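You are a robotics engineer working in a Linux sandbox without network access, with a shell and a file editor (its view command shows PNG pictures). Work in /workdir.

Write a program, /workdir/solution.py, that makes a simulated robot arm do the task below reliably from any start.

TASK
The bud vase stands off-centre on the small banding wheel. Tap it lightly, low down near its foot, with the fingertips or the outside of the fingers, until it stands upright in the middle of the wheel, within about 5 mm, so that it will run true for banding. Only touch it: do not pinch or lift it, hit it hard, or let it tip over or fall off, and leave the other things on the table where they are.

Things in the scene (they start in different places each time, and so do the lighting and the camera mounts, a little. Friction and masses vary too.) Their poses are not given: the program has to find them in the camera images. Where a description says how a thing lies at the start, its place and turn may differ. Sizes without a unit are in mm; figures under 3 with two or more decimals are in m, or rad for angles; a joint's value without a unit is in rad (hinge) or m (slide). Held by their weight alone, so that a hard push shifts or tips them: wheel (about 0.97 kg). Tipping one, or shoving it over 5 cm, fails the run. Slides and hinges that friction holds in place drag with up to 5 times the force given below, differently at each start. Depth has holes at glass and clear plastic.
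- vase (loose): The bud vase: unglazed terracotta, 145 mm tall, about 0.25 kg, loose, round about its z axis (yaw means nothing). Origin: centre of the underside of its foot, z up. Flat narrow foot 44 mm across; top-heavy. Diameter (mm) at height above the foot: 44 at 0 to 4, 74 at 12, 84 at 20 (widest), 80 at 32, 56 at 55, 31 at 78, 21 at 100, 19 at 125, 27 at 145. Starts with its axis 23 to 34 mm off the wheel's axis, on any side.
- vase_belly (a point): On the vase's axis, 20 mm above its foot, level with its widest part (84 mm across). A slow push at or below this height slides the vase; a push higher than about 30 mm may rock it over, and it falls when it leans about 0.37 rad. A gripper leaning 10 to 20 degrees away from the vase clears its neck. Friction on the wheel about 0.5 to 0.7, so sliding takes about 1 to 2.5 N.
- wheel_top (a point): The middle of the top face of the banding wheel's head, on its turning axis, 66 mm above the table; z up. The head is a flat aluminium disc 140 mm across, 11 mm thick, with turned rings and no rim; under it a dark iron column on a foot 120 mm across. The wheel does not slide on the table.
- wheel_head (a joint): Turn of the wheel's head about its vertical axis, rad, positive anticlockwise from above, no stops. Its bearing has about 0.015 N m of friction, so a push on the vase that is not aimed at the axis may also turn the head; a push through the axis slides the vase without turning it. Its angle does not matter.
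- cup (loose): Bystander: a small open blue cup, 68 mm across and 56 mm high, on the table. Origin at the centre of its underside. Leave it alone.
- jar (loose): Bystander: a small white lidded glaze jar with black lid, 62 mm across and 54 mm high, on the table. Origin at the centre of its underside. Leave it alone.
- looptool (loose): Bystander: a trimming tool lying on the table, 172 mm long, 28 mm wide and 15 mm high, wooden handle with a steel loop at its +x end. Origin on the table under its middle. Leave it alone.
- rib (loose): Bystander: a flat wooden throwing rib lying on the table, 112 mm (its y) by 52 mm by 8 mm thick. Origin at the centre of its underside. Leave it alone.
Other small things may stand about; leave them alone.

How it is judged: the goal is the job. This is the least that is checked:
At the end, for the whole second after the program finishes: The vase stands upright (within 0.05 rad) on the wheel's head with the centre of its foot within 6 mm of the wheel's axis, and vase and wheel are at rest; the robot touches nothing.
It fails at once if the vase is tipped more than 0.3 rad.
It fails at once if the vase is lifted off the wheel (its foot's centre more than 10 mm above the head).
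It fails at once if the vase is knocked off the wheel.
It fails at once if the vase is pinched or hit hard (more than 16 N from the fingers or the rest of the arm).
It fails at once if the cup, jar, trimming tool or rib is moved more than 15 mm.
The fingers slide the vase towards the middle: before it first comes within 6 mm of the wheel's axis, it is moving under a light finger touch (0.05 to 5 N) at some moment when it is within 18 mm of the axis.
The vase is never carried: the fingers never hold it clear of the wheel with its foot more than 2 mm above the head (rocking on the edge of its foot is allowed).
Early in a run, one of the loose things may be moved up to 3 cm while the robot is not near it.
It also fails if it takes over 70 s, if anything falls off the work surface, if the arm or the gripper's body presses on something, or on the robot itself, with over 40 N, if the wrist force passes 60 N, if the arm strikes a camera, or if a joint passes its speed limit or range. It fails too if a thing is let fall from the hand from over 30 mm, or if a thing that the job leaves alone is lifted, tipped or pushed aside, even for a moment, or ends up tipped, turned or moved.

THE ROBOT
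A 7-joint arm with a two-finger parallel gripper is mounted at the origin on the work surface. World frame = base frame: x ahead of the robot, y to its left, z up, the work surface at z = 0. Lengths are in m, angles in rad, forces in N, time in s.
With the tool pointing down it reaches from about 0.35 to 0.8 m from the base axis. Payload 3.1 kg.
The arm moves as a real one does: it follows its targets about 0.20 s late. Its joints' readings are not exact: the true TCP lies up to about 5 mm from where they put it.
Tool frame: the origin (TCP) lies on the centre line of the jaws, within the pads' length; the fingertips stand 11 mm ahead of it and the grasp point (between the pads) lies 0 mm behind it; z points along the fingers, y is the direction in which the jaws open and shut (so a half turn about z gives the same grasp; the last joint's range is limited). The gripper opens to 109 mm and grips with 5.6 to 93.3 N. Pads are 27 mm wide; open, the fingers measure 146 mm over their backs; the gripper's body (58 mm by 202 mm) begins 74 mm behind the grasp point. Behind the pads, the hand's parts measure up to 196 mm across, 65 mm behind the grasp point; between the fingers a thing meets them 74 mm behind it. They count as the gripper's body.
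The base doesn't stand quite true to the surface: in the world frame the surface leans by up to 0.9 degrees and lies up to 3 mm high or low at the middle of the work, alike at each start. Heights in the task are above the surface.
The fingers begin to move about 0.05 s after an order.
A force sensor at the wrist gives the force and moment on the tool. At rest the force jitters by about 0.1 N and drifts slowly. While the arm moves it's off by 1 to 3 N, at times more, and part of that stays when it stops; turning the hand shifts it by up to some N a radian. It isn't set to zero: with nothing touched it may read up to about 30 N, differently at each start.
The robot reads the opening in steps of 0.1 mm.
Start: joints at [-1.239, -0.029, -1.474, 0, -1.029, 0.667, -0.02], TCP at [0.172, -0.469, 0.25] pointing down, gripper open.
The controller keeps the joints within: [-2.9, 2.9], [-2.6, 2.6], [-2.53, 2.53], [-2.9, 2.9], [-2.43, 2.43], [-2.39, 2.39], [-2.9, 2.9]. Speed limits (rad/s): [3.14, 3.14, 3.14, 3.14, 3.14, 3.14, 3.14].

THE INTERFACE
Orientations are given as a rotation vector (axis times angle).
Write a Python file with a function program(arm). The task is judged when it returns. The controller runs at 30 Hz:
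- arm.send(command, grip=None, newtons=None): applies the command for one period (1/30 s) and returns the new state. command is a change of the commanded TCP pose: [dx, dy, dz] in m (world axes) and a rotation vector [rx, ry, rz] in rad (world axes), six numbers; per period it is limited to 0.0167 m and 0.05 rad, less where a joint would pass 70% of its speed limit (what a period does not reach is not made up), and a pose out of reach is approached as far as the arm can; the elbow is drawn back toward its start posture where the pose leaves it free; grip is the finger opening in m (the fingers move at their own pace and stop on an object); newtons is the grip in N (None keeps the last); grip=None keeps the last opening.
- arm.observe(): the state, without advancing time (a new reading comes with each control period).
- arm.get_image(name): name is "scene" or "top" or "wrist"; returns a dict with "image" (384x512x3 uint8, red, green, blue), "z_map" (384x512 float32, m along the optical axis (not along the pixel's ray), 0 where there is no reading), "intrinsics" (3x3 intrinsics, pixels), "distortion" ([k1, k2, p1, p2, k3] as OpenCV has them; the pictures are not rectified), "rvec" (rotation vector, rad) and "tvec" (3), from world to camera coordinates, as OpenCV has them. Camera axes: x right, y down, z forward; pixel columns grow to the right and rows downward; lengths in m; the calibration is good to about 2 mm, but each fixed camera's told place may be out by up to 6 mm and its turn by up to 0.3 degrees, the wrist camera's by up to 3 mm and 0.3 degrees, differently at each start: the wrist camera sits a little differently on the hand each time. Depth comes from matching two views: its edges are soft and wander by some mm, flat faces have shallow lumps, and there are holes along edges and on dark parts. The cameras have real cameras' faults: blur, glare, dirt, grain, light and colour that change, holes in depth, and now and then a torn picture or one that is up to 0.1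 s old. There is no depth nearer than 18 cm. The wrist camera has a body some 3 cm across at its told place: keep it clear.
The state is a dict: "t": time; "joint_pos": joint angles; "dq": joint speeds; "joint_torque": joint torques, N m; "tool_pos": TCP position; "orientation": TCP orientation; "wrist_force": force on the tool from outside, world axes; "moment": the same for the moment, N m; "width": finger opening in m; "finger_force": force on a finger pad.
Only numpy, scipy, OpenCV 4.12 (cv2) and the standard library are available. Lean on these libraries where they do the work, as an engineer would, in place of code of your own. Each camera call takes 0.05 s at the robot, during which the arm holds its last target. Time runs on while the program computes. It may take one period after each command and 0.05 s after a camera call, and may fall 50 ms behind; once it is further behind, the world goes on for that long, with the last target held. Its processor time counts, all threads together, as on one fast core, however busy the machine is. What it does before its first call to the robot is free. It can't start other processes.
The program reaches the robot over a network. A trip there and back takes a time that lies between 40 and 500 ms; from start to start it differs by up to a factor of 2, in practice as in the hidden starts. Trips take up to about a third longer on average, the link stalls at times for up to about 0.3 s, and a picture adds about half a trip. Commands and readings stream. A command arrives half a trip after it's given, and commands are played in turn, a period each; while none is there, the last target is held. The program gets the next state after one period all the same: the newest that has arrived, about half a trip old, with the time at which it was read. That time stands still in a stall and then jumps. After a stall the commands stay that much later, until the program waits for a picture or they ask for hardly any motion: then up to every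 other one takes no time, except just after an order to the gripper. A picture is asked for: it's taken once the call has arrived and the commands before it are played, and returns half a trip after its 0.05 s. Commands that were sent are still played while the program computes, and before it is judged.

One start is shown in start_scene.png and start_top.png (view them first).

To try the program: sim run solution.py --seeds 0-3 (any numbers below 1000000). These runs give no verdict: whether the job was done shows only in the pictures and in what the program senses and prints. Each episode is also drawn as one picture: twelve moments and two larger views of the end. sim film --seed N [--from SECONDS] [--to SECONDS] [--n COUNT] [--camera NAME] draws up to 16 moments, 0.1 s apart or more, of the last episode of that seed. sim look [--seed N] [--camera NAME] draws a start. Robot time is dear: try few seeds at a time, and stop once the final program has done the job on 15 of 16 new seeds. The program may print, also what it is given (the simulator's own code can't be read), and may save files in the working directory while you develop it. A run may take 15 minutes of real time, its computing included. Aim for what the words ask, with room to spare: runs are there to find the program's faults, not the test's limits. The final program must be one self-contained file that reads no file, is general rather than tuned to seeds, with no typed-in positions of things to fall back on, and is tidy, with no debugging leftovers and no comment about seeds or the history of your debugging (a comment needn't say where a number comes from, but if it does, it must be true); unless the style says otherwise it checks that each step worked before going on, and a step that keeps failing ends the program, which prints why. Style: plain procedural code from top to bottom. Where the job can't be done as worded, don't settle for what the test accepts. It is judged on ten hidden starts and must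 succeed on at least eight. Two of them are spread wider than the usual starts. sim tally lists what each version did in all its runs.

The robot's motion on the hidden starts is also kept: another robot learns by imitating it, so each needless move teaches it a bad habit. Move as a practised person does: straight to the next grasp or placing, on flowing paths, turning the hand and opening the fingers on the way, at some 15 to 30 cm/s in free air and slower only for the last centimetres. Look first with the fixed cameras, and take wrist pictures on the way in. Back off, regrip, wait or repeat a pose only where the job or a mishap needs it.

View /workdir/start_scene.png

View /workdir/start_top.png

```bash
cd /workdir; ls -la; sim --help; sim run --help; sim film --help; sim look --help; python3 -V; nproc
```

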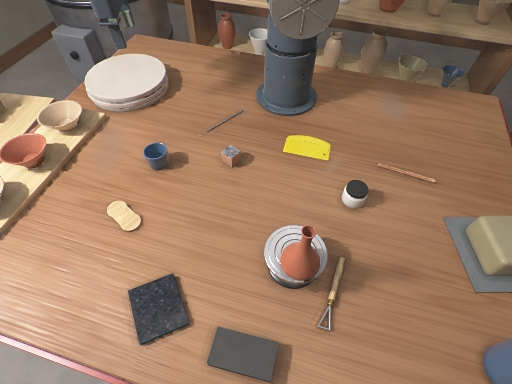

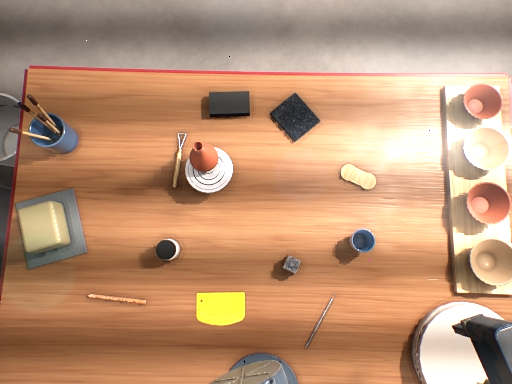

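```text
total 500
drwxr-xr-x  3 agent agent   4096 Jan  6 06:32 .
drwxr-xr-x 23 root  root    4096 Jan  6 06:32 ..
drwxr-xr-x  2 agent agent   4096 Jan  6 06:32 pics
-rw-r--r--  1 agent agent 266811 Jan  1  1970 start_scene.png
-rw-r--r--  1 agent agent 227395 Jan  1  1970 start_top.png
usage: sim [-h] {run,look,film,tally} ...

positional arguments:
  {run,look,film,tally}

options:
  -h, --help            show this help message and exit
usage: sim run [-h] [--seeds SEEDS] [--film] program

positional arguments:
  program

options:
  -h, --help     show this help message and exit
  --seeds SEEDS
  --film
usage: sim film [-h] [--seed SEED] [--from START] [--to STOP] [--n N]
                [--camera CAMERA]

options:
  -h, --help       show this help message and exit
  --seed SEED
  --from START
  --to STOP
  --n N
  --camera CAMERA
usage: sim look [-h] [--seed SEED] [--camera CAMERA]

options:
  -h, --help       show this help message and exit
  --seed SEED
  --camera CAMERA
Python 3.13.15
4
```

```bash
cd /workdir; mkdir -p data; cat > probe.py <<'E'
import numpy as np, pickle, time, os
def program(arm):
    s=arm.observe(); print(s)
    out=[]
    for n in ["top","scene","wrist","top","scene"]:
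        im=arm.get_image(n); out.append((n,im)); print(n, arm.observe()["t"], im.keys())
    for n,im in out[:3]:
        print(n,{k:v for k,v in im.items() if k not in("image","z_map")})
    k=len(os.listdir("/workdir/data"))
    pickle.dump((s,out),open(f"/workdir/data/p{k}.pkl","wb"))
E
sim run probe.py --seeds 0-3; ls -la data pics; python3 -c "import cv2,scipy,numpy;print(cv2.__version__,scipy.__version__,numpy.__version__)"; python3 -c "import matplotlib"
```

```text
seed 0: ran (2.39 s)
  peaks (forces smoothed over 0.04 s; joint_speed as a share of its limit): {'wrist_N': 0.64, 'joint_speed': 0.0}
  printed:
    {'t': 0.0, 'joint_pos': array([-1.23904877e+00, -2.19266127e-02, -1.48631833e+00,  1.34382088e-03,
           -1.03153427e+00,  6.67100626e-01, -1.99876826e-02]), 'dq': array([-9.38064649e-04, -6.10564041e-03,  5.74914739e-03, -6.02198985e-04,
            3.75504638e-03,  1.95667379e-04,  9.33624946e-05]), 'joint_torque': array([ 2.20082464e-01, -4.91623365e+01,  4.93935996e+01, -2.59704525e+00,
            3.61698194e+00, -2.83975514e-02,  1.25606910e-02]), 'tool_pos': array([ 0.17063379, -0.46268425,  0.23970848]), 'orientation': array([-1.78879548, -2.56236423, -0.02140406]), 'wrist_force': array([ 2.83739276,  5.36897759, -8.9876474 ]), 'moment': array([ 0.18342211, -0.18581667, -0.05442919]), 'finger_force': 0.0, 'width': 0.10939499999999999}
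    top 0.1583 dict_keys(['image', 'z_map', 'intrinsics', 'distortion', 'rvec', 'tvec'])
    scene 0.4 dict_keys(['image', 'z_map', 'intrinsics', 'distortion', 'rvec', 'tvec'])
    wrist 0.6083 dict_keys(['image', 'z_map', 'intrinsics', 'distortion', 'rvec', 'tvec'])
    top 0.8083 dict_keys(['image', 'z_map', 'intrinsics', 'distortion', 'rvec', 'tvec'])
    scene 1.0417 dict_keys(['image', 'z_map', 'intrinsics', 'distortion', 'rvec', 'tvec'])
    top {'intrinsics': array([[400.16,   0.  , 253.18],
           [  0.  , 400.16, 190.7 ],
           [  0.  ,   0.  ,   1.  ]]), 'distortion': array([0.069, 0.   , 0.   , 0.   , 0.   ]), 'rvec': array([ 2.13271705, -2.14640106,  0.19129275]), 'tvec': array([0.03002238, 0.55081739, 1.12745886])}
    scene {'intrinsics': array([[314.256,   0.   , 257.388],
           [  0.   , 313.776, 194.5  ],
           [  0.   ,   0.   ,   1.   ]]), 'distortion': array([-0.05363,  0.0599 ,  0.00045,  0.00134, -0.0205 ]), 'rvec': array([ 1.58829417,  2.20734415, -0.67372615]), 'tvec': array([ 0.13020703, -0.39129303,  1.1143562 ])}
    wrist {'intrinsics': array([[185.2183196 ,   0.        , 256.80952224],
           [  0.        , 185.30056013, 192.59443163],
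           [  0.        ,   0.        ,   1.        ]]), 'distortion': array([0., 0., 0., 0., 0.]), 'rvec': array([-0.53582811,  3.01160438,  0.45004872]), 'tvec': array([0.00799291, 0.43396151, 0.55306411])}
seed 1: ran (2.25 s)
  peaks (forces smoothed over 0.04 s; joint_speed as a share of its limit): {'wrist_N': 0.64, 'joint_speed': 0.0}
  printed:
    {'t': 0.0, 'joint_pos': array([-1.23904105e+00, -2.19195413e-02, -1.48632909e+00,  1.33614038e-03,
           -1.03153209e+00,  6.67121036e-01, -2.00029339e-02]), 'dq': array([-0.00073639, -0.00559347,  0.00838034,  0.00059088,  0.00392816,
           -0.00085116,  0.00048847]), 'joint_torque': array([ 2.21911596e-01, -4.91487260e+01,  4.94001427e+01, -2.58084349e+00,
            3.62910599e+00, -2.31701724e-02,  1.23475874e-02]), 'tool_pos': array([ 0.17063008, -0.46267298,  0.23969998]), 'orientation': array([-1.78874788, -2.56235629, -0.02142747]), 'wrist_force': array([ 0.77618684, -5.17864415, -2.31921179]), 'moment': array([-0.06154887, -0.0119336 , -0.00571559]), 'finger_force': 0.0, 'width': 0.10939499999999999}
    top 0.1333 dict_keys(['image', 'z_map', 'intrinsics', 'distortion', 'rvec', 'tvec'])
    scene 0.3417 dict_keys(['image', 'z_map', 'intrinsics', 'distortion', 'rvec', 'tvec'])
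    wrist 0.55 dict_keys(['image', 'z_map', 'intrinsics', 'distortion', 'rvec', 'tvec'])
    top 0.725 dict_keys(['image', 'z_map', 'intrinsics', 'distortion', 'rvec', 'tvec'])
    scene 0.9 dict_keys(['image', 'z_map', 'intrinsics', 'distortion', 'rvec', 'tvec'])
    top {'intrinsics': array([[400.16,   0.  , 253.18],
           [  0.  , 400.16, 190.7 ],
           [  0.  ,   0.  ,   1.  ]]), 'distortion': array([0.069, 0.   , 0.   , 0.   , 0.   ]), 'rvec': array([ 2.11179477, -2.15329167,  0.19469734]), 'tvec': array([0.05208937, 0.54615457, 1.14635325])}
    scene {'intrinsics': array([[314.256,   0.   , 257.388],
           [  0.   , 313.776, 194.5  ],
           [  0.   ,   0.   ,   1.   ]]), 'distortion': array([-0.05363,  0.0599 ,  0.00045,  0.00134, -0.0205 ]), 'rvec': array([ 1.65269734,  2.1265915 , -0.66853728]), 'tvec': array([ 0.08240376, -0.39855897,  1.09160999])}
    wrist {'intrinsics': array([[185.2183196 ,   0.        , 256.80952224],
           [  0.        , 185.30056013, 192.59443163],
           [  0.        ,   0.        ,   1.        ]]), 'distortion': array([0., 0., 0., 0., 0.]), 'rvec': array([-0.53585009,  3.01175827,  0.44931261]), 'tvec': array([0.00797142, 0.4342428 , 0.55308978])}
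seed 2: ran (2.53 s)
  peaks (forces smoothed over 0.04 s; joint_speed as a share of its limit): {'wrist_N': 0.64, 'joint_speed': 0.0}
  printed:
    {'t': 0.0, 'joint_pos': array([-1.23903067e+00, -2.19192771e-02, -1.48632413e+00,  1.34310133e-03,
           -1.03154048e+00,  6.67127226e-01, -1.99977916e-02]), 'dq': array([ 1.30076303e-03, -5.04321438e-03,  7.71779510e-03, -1.60762237e-03,
            3.75791423e-03, -1.55485610e-03,  6.21649674e-05]), 'joint_torque': array([ 2.19836925e-01, -4.91612189e+01,  4.93798008e+01, -2.59719371e+00,
            3.62071068e+00, -2.74738273e-02, -2.16119843e-03]), 'tool_pos': array([ 0.17063667, -0.46266627,  0.23970172]), 'orientation': array([-1.78873773, -2.56235832, -0.02144507]), 'wrist_force': array([-0.2128999 , -1.92385681, -7.72898786]), 'moment': array([-0.01271678,  0.11641649, -0.02956924]), 'finger_force': 0.0, 'width': 0.10939499999999999}
    top 0.2417 dict_keys(['image', 'z_map', 'intrinsics', 'distortion', 'rvec', 'tvec'])
    scene 0.475 dict_keys(['image', 'z_map', 'intrinsics', 'distortion', 'rvec', 'tvec'])
    wrist 0.7083 dict_keys(['image', 'z_map', 'intrinsics', 'distortion', 'rvec', 'tvec'])
    top 0.9417 dict_keys(['image', 'z_map', 'intrinsics', 'distortion', 'rvec', 'tvec'])
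    scene 1.175 dict_keys(['image', 'z_map', 'intrinsics', 'distortion', 'rvec', 'tvec'])
    top {'intrinsics': array([[400.16,   0.  , 253.18],
           [  0.  , 400.16, 190.7 ],
           [  0.  ,   0.  ,   1.  ]]), 'distortion': array([0.069, 0.   , 0.   , 0.   , 0.   ]), 'rvec': array([ 2.16692308, -2.12925543,  0.22166455]), 'tvec': array([0.01828194, 0.55450513, 1.15320307])}
    scene {'intrinsics': array([[314.256,   0.   , 257.388],
           [  0.   , 313.776, 194.5  ],
           [  0.   ,   0.   ,   1.   ]]), 'distortion': array([-0.05363,  0.0599 ,  0.00045,  0.00134, -0.0205 ]), 'rvec': array([ 1.5799997 ,  2.21082007, -0.71268068]), 'tvec': array([ 0.15546809, -0.39622555,  1.1178013 ])}
    wrist {'intrinsics': array([[185.2183196 ,   0.        , 256.80952224],
           [  0.        , 185.30056013, 192.59443163],
           [  0.        ,   0.        ,   1.        ]]), 'distortion': array([0., 0., 0., 0., 0.]), 'rvec': array([-0.53584152,  3.01169121,  0.44963311]), 'tvec': array([0.0079858 , 0.43412418, 0.5530735 ])}
seed 3: ran (2.16 s)
  peaks (forces smoothed over 0.04 s; joint_speed as a share of its limit): {'wrist_N': 0.64, 'joint_speed': 0.0}
  printed:
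    {'t': 0.0, 'joint_pos': array([-1.23903815e+00, -2.19206655e-02, -1.48633183e+00,  1.34222446e-03,
           -1.03152170e+00,  6.67116970e-01, -1.99953586e-02]), 'dq': array([ 0.00058088, -0.00477103,  0.00661915, -0.00128652,  0.00308976,
           -0.00273713, -0.00011768]), 'joint_torque': array([ 2.33655113e-01, -4.91554067e+01,  4.93869066e+01, -2.60962352e+00,
            3.62035683e+00, -1.95739614e-02,  1.51881534e-02]), 'tool_pos': array([ 0.17063588, -0.46267657,  0.23969986]), 'orientation': array([-1.78876092, -2.56236413, -0.02142326]), 'wrist_force': array([2.55250231, 0.03461564, 0.3260301 ]), 'moment': array([ 0.00152124, -0.03418706, -0.0248734 ]), 'finger_force': 0.0, 'width': 0.10939499999999999}
    top 0.1333 dict_keys(['image', 'z_map', 'intrinsics', 'distortion', 'rvec', 'tvec'])
    scene 0.3 dict_keys(['image', 'z_map', 'intrinsics', 'distortion', 'rvec', 'tvec'])
    wrist 0.4917 dict_keys(['image', 'z_map', 'intrinsics', 'distortion', 'rvec', 'tvec'])
    top 0.6417 dict_keys(['image', 'z_map', 'intrinsics', 'distortion', 'rvec', 'tvec'])
    scene 0.8167 dict_keys(['image', 'z_map', 'intrinsics', 'distortion', 'rvec', 'tvec'])
    top {'intrinsics': array([[400.16,   0.  , 253.18],
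           [  0.  , 400.16, 190.7 ],
           [  0.  ,   0.  ,   1.  ]]), 'distortion': array([0.069, 0.   , 0.   , 0.   , 0.   ]), 'rvec': array([ 2.17385177, -2.12363563,  0.15173134]), 'tvec': array([0.04041113, 0.53275605, 1.16710806])}
    scene {'intrinsics': array([[314.256,   0.   , 257.388],
           [  0.   , 313.776, 194.5  ],
           [  0.   ,   0.   ,   1.   ]]), 'distortion': array([-0.05363,  0.0599 ,  0.00045,  0.00134, -0.0205 ]), 'rvec': array([ 1.60731763,  2.1878353 , -0.69103558]), 'tvec': array([ 0.13811816, -0.40165711,  1.11590563])}
    wrist {'intrinsics': array([[185.2183196 ,   0.        , 256.80952224],
           [  0.        , 185.30056013, 192.59443163],
           [  0.        ,   0.        ,   1.        ]]), 'distortion': array([0., 0., 0., 0., 0.]), 'rvec': array([-0.53583683,  3.01169612,  0.44960277]), 'tvec': array([0.00797808, 0.43413595, 0.55307634])}
4 run
data:
total 26904
drwxr-xr-x 2 agent agent    4096 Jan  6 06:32 .
drwxr-xr-x 4 agent agent    4096 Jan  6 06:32 ..
-rw-r--r-- 1 agent agent 6884126 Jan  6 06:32 p0.pkl
-rw-r--r-- 1 agent agent 6884126 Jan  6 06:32 p1.pkl
-rw-r--r-- 1 agent agent 6884126 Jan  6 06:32 p2.pkl
-rw-r--r-- 1 agent agent 6884126 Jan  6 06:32 p3.pkl

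pics:
total 8
drwxr-xr-x 2 agent agent 4096 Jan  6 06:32 .
drwxr-xr-x 4 agent agent 4096 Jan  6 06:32 ..
4.12.0 1.16.1 2.3.5
Traceback (most recent call last):
  File "<string>", line 1, in <module>
    import matplotlib
ModuleNotFoundError: No module named 'matplotlib'
```

```bash
cd /workdir; cat > v.py <<'E'
import pickle,numpy as np,cv2
rows=[]
for k in range(4):
    s,o=pickle.load(open(f"data/p{k}.pkl","rb"))
    rows.append(np.hstack([o[i][1]["image"][...,::-1] for i in range(3)]))
    for n,im in o[:3]:
        R=cv2.Rodrigues(im["rvec"])[0]; c=-R.T@im["tvec"]
        print(n,c)
        if n=="wrist":
            T=cv2.Rodrigues(s["orientation"])[0]
            print(T.T@(c-s["tool_pos"]),"\n",T.T@R.T,"\n",T)
cv2.imwrite("a.png",np.vstack(rows))
s,o=pickle.load(open(f"data/p0.pkl","rb"))
r=[]
for n,im in o[:3]:
    z=im["z_map"];h,w=z.shape
    u,v=np.meshgrid(np.arange(w),np.arange(h))
    p=cv2.undistortPoints(np.stack([u,v],-1).reshape(-1,1,2).astype(float),im["intrinsics"],im["distortion"]).reshape(h,w,2)
    P=np.dstack([p*z[...,None],z]);R=cv2.Rodrigues(im["rvec"])[0]
    W=(P-im["tvec"])@R
    c=cv2.applyColorMap(np.clip((W[...,2]+.02)/.2*255,0,255).astype(np.uint8),cv2.COLORMAP_TURBO);c[z==0]=0
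    r.append(c)
cv2.imwrite("b.png",np.hstack(r))
E
python3 v.py
```

View /workdir/a.png

View /workdir/b.png

```text
top [0.35008532 0.0683767  1.22900463]
scene [0.95688722 0.18510832 0.69335886]
wrist [ 0.20548397 -0.53878745  0.40237085]
[-0.07995995  0.00676117 -0.16441018] 
 [[ 3.22993292e-05  9.62531807e-01  2.71168801e-01]
 [-9.99999982e-01 -1.91237912e-05  1.86992699e-04]
 [ 1.85172196e-04 -2.71168802e-01  9.62531790e-01]] 
 [[-0.34463965  0.93871753 -0.00573628]
 [ 0.93849003  0.34468286  0.020741  ]
 [ 0.02144714  0.00176473 -0.99976843]]
top [0.36311443 0.05158755 1.23007721]
scene [0.95611023 0.16967995 0.69477505]
wrist [ 0.20547825 -0.53879413  0.40238128]
[-0.07995825  0.00675843 -0.16442056] 
 [[ 2.52737082e-05  9.62530915e-01  2.71171971e-01]
 [-9.99999983e-01 -2.50414644e-05  1.82087003e-04]
 [ 1.82054912e-04 -2.71171971e-01  9.62530898e-01]] 
 [[-0.34463036  0.93872099 -0.00572955]
 [ 0.93849396  0.34467347  0.02071929]
 [ 0.02142445  0.00176335 -0.99976891]]
top [0.33865913 0.0513733  1.22384421]
scene [0.94038702 0.15731698 0.66945921]
wrist [ 0.20548832 -0.53882102  0.40247374]
[-0.07998824  0.00676172 -0.16451468] 
 [[ 2.59741237e-05  9.62586547e-01  2.70974424e-01]
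 [-9.99999984e-01 -2.24763107e-05  1.75697459e-04]
 [ 1.75214515e-04 -2.70974424e-01  9.62586532e-01]] 
 [[-0.34463394  0.93871961 -0.00573937]
 [ 0.93849235  0.34467725  0.02072947]
 [ 0.02143739  0.00175772 -0.99976865]]
top [0.356178   0.0406078  1.20289353]
scene [0.93757018 0.17908233 0.70763374]
wrist [ 0.20546513 -0.5387434   0.40225119]
[-0.07990631  0.00676962 -0.16427874] 
 [[ 5.90804286e-06  9.62444826e-01  2.71477360e-01]
 [-9.99999979e-01 -5.03555348e-05  2.00283614e-04]
 [ 2.06432315e-04 -2.71477355e-01  9.62444805e-01]] 
 [[-0.34461353  0.93872722 -0.00572027]
 [ 0.93850067  0.34465649  0.02069791]
 [ 0.02140121  0.0017643  -0.99976941]]
```

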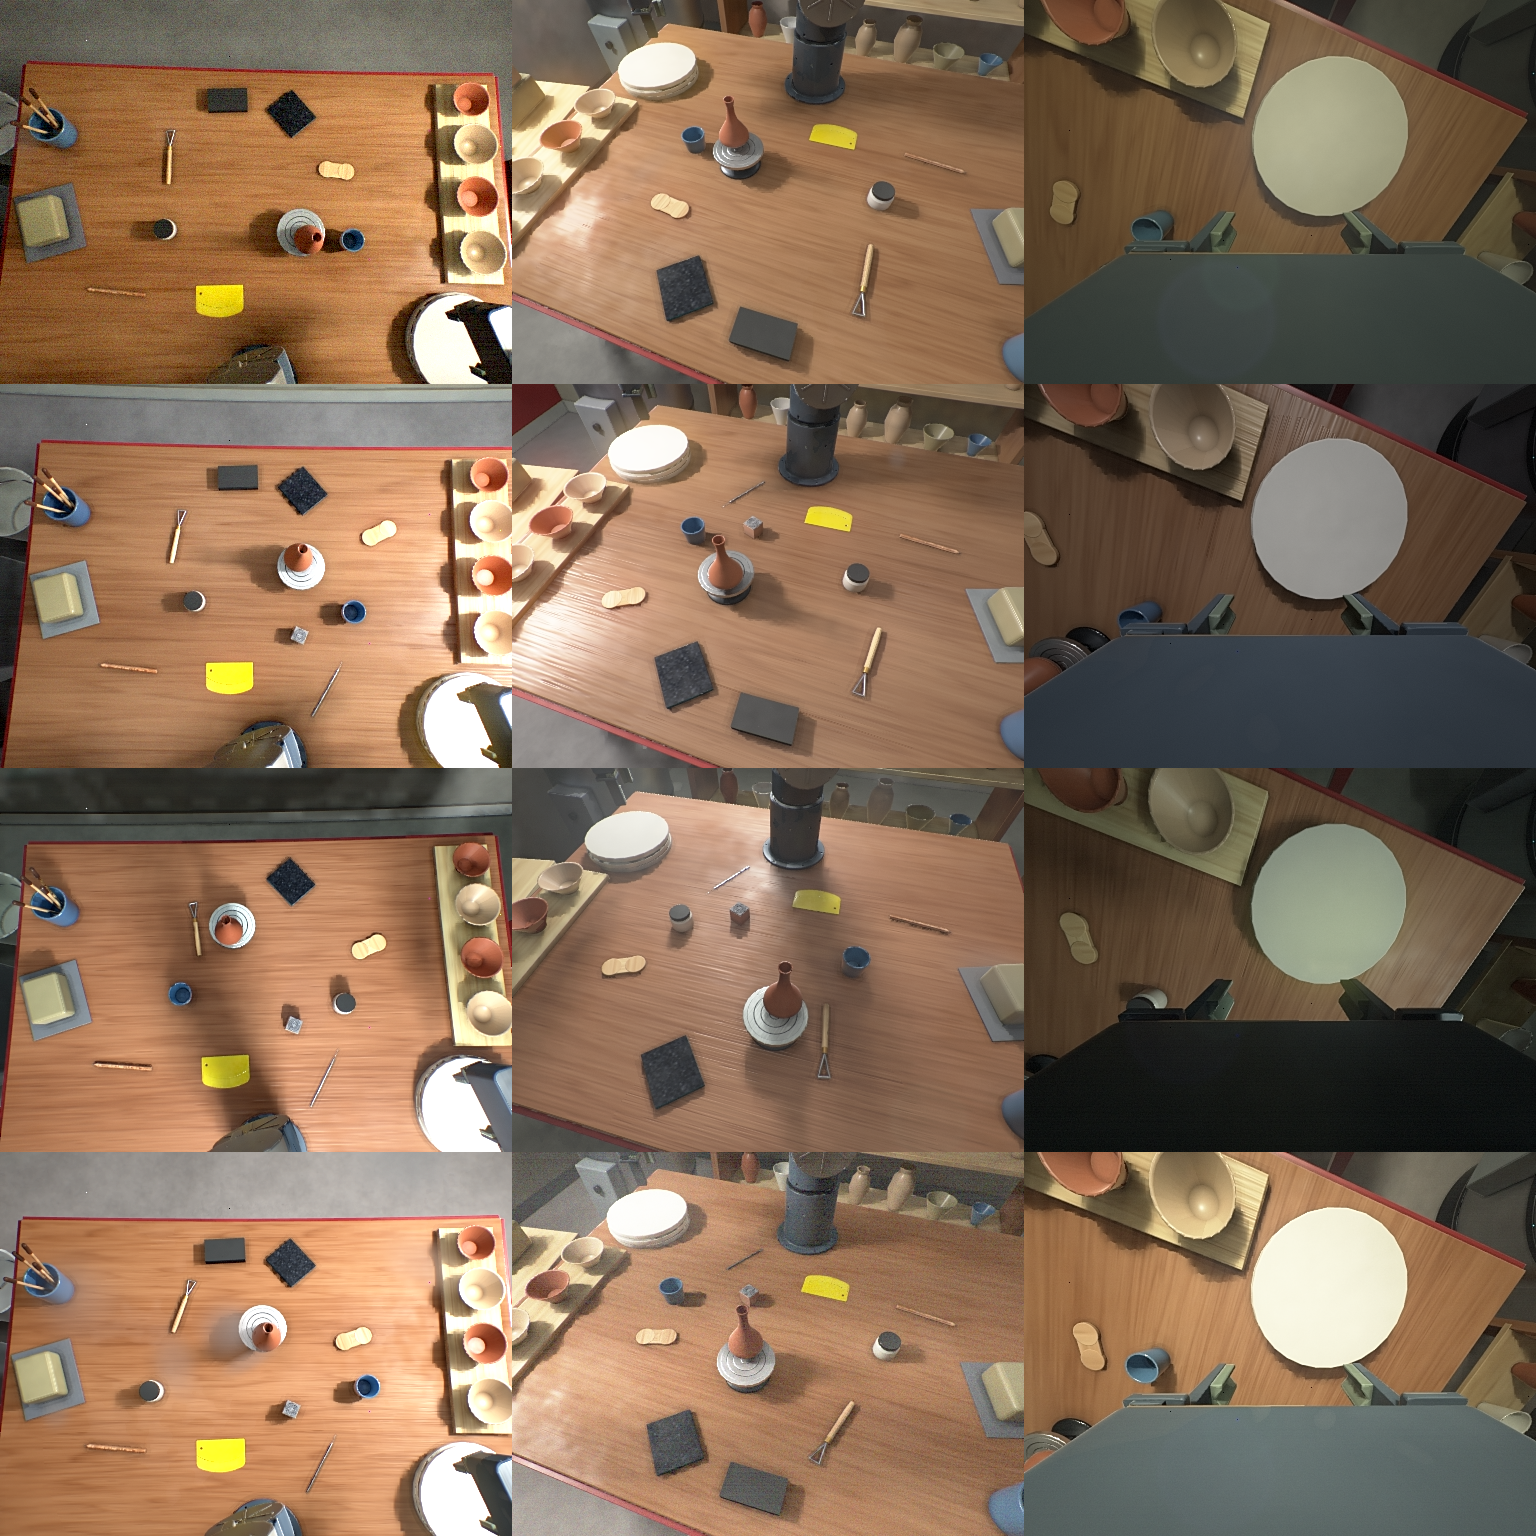

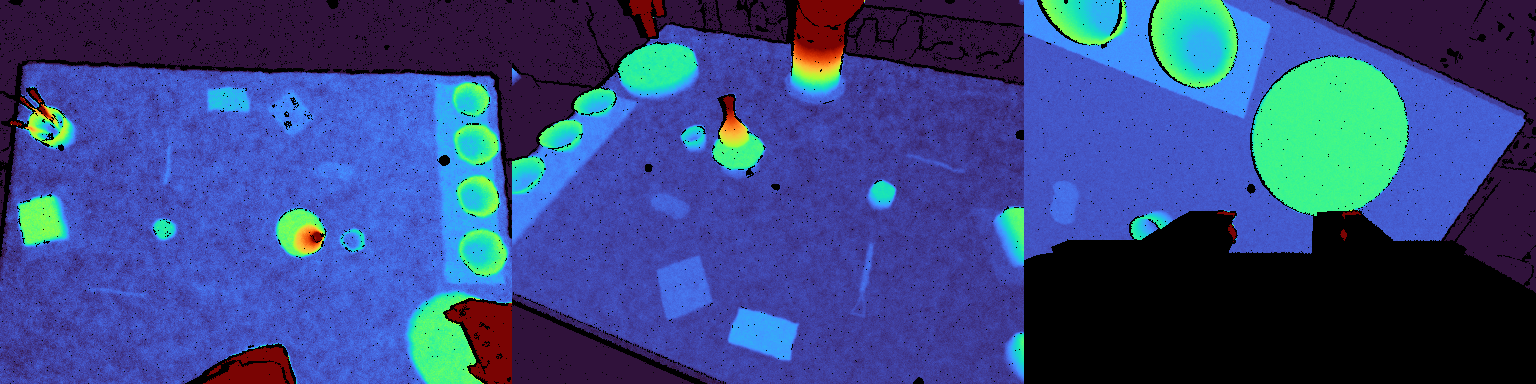

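```bash
cd /workdir; cat > per.py <<'E'
import numpy as np, cv2
from scipy.optimize import least_squares
from scipy.spatial.transform import Rotation as Rot
WHEEL_R, WHEEL_H = 0.070, 0.066
VASE_Z = np.array([0,4,12,20,32,55,78,100,125,145])/1000
VASE_R = np.array([44,44,74,84,80,56,31,21,19,27])/2000
def cloud(pic, step=1):
    v,u=np.nonzero(pic["z_map"][::step,::step]>0); v=v*step;u=u*step
    xy=cv2.undistortPoints(np.c_[u,v].astype(np.float32)[:,None],pic["intrinsics"],pic["distortion"])[:,0]
    P=np.c_[xy,np.ones(len(xy))]*pic["z_map"][v,u][:,None]
    return (P-pic["tvec"])@Rot.from_rotvec(pic["rvec"]).as_matrix()
def plane(P,tols):
    A=np.c_[P[:,:2],np.ones(len(P))]; c=np.array([0,0,np.median(P[:,2])])
    for t in tols:
        k=abs(P[:,2]-A@c)<t; c=np.linalg.lstsq(A[k],P[k,2],rcond=None)[0]
    return c
def find(pic):
    P=cloud(pic)
    P=P[(P[:,0]>.15)&(P[:,0]<.9)&(abs(P[:,1])<.55)&(P[:,2]>-.04)&(P[:,2]<.26)]
    c=plane(P[::10],(.02,.01,.006))
    h=P[:,2]-P[:,:2]@c[:2]-c[2]
    cell=.005; lo=np.array([.15,-.55]); n=(150,220)
    ij=((P[:,:2]-lo)/cell).astype(int)
    def grid(m):
        g=np.zeros(n,np.float32); g[ij[m,0],ij[m,1]]=1; return g
    head=grid(abs(h-WHEEL_H)<.008); tall=grid(h>WHEEL_H+.02); neck=grid(h>WHEEL_H+.07);low=grid(h<.03)
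    r=np.hypot(*np.mgrid[-20:21,-20:21])*cell
    def mean(g,m): return cv2.filter2D(g,-1,(m/m.sum()).astype(np.float32),borderType=cv2.BORDER_CONSTANT)
    sc=mean(head,r<WHEEL_R)-mean(np.maximum(head,tall),(r>WHEEL_R+.005)&(r<.1))-mean(low,r<WHEEL_R)
    sc=sc*(mean(neck,r<WHEEL_R)>.005)
    i=np.unravel_index(sc.argmax(),n); w=lo+(np.array(i)+.5)*cell
    s2=sc.copy(); s2[max(i[0]-20,0):i[0]+20,max(i[1]-20,0):i[1]+20]=0
    k=(np.hypot(*(P[:,:2]-w).T)<.11)&(h>WHEEL_H+.025)
    Q=P[k];hh=h[k]-WHEEL_H
    f=least_squares(lambda v:np.hypot(*(Q[:,:2]-v).T)-np.interp(hh,VASE_Z,VASE_R),np.median(Q[:,:2],0),loss="soft_l1",f_scale=.003)
    return c,w,f.x,sc.max(),s2.max(),len(Q),np.median(abs(f.fun))
if __name__=="__main__":
    import pickle,time
    np.set_printoptions(precision=4,suppress=True)
    rows=[]
    for k in range(4):
        s,o=pickle.load(open(f"data/p{k}.pkl","rb"));row=[]
        for n,im in o:
            if n=="wrist":continue
            t=time.time();r=find(im);print(k,n,*r,r[2]-r[1],time.time()-t)
            uv=cv2.projectPoints(np.array([[*r[1],.1]]),im["rvec"],im["tvec"],im["intrinsics"],im["distortion"])[0].ravel()
            row.append(cv2.resize(cv2.getRectSubPix(im["image"],(96,96),tuple(uv))[...,::-1],None,fx=4,fy=4,interpolation=cv2.INTER_CUBIC))
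        rows.append(np.hstack(row))
    cv2.imwrite("a.png",np.vstack(rows))
E
python3 per.py
```

View /workdir/a.png

```text
0 top [ 0.0035 -0.0086 -0.0014] [ 0.4325 -0.1125] [ 0.4112 -0.1305] 0.54351395 0.3218452 594 0.0015818078990220063 [-0.0213 -0.018 ] 0.29858994483947754
0 scene [ 0.0007 -0.004  -0.0071] [ 0.4225 -0.1125] [ 0.4014 -0.1269] 0.37886304 0.20734994 743 0.0012458106441732772 [-0.0211 -0.0144] 0.17938613891601562
0 top [ 0.0038 -0.0088 -0.0016] [ 0.4325 -0.1125] [ 0.412  -0.1297] 0.53858787 0.3184907 592 0.0014190857827134466 [-0.0205 -0.0172] 0.16387248039245605
0 scene [ 0.0009 -0.004  -0.0072] [ 0.4225 -0.1075] [ 0.4011 -0.1273] 0.38804442 0.24683541 777 0.0013777961252706417 [-0.0214 -0.0198] 0.15244650840759277
1 top [ 0.0008 -0.0129  0.0063] [ 0.5625 -0.0825] [ 0.5787 -0.0751] 0.49589488 0.29624355 607 0.0014884517498949326 [0.0162 0.0074] 0.12543606758117676
1 scene [ 0.0019 -0.011  -0.0045] [ 0.5525 -0.0825] [ 0.578  -0.0698] 0.30713737 0.21638422 1031 0.001079439866368253 [0.0255 0.0127] 0.1350111961364746
1 top [ 0.0002 -0.0124  0.0064] [ 0.5625 -0.0875] [ 0.5791 -0.0748] 0.49074513 0.23780113 556 0.0014001160480226586 [0.0166 0.0127] 0.11289167404174805
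1 scene [ 0.0017 -0.011  -0.0044] [ 0.1825 -0.5175] [ 0.2283 -0.4488] 0.25840622 0.24660565 88 0.002192777903119978 [0.0458 0.0687] 0.1398153305053711
2 top [-0.0014 -0.0044 -0.0014] [0.6525 0.1025] [0.6251 0.1111] 0.47947454 0.21869715 580 0.0013052527081119708 [-0.0274  0.0086] 0.14762067794799805
2 scene [ 0.0014 -0.0062 -0.0073] [0.6525 0.0925] [0.63   0.1042] 0.5020157 0.15003183 1271 0.0008720498588304527 [-0.0225  0.0117] 0.1402912139892578
2 top [-0.0014 -0.0043 -0.0015] [0.6575 0.1075] [0.6269 0.1127] 0.43402138 0.21391809 589 0.001262545776178542 [-0.0306  0.0052] 0.14650797843933105
2 scene [ 0.0013 -0.0061 -0.0073] [0.6525 0.0925] [0.6303 0.1041] 0.5071655 0.14405805 1268 0.000812254175542421 [-0.0222  0.0116] 0.13976430892944336
3 top [-0.     -0.0077 -0.002 ] [0.5975 0.0025] [ 0.5634 -0.0094] 0.5036578 0.311993 596 0.0013215451395705144 [-0.0341 -0.0119] 0.12656450271606445
3 scene [-0.0039 -0.0053  0.0077] [ 0.5825 -0.0025] [ 0.5554 -0.0118] 0.49074513 0.060691003 995 0.0010511299957314882 [-0.0271 -0.0093] 0.12567448616027832
3 top [ 0.0003 -0.0074 -0.0021] [ 0.5975 -0.0025] [ 0.5647 -0.0099] 0.5067183 0.3183375 593 0.00153611241917255 [-0.0328 -0.0074] 0.11768269538879395
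3 scene [-0.0037 -0.0054  0.0075] [ 0.5825 -0.0025] [ 0.5555 -0.0115] 0.48395336 0.18197191 997 0.0009934792638838803 [-0.027 -0.009] 0.13912320137023926
```

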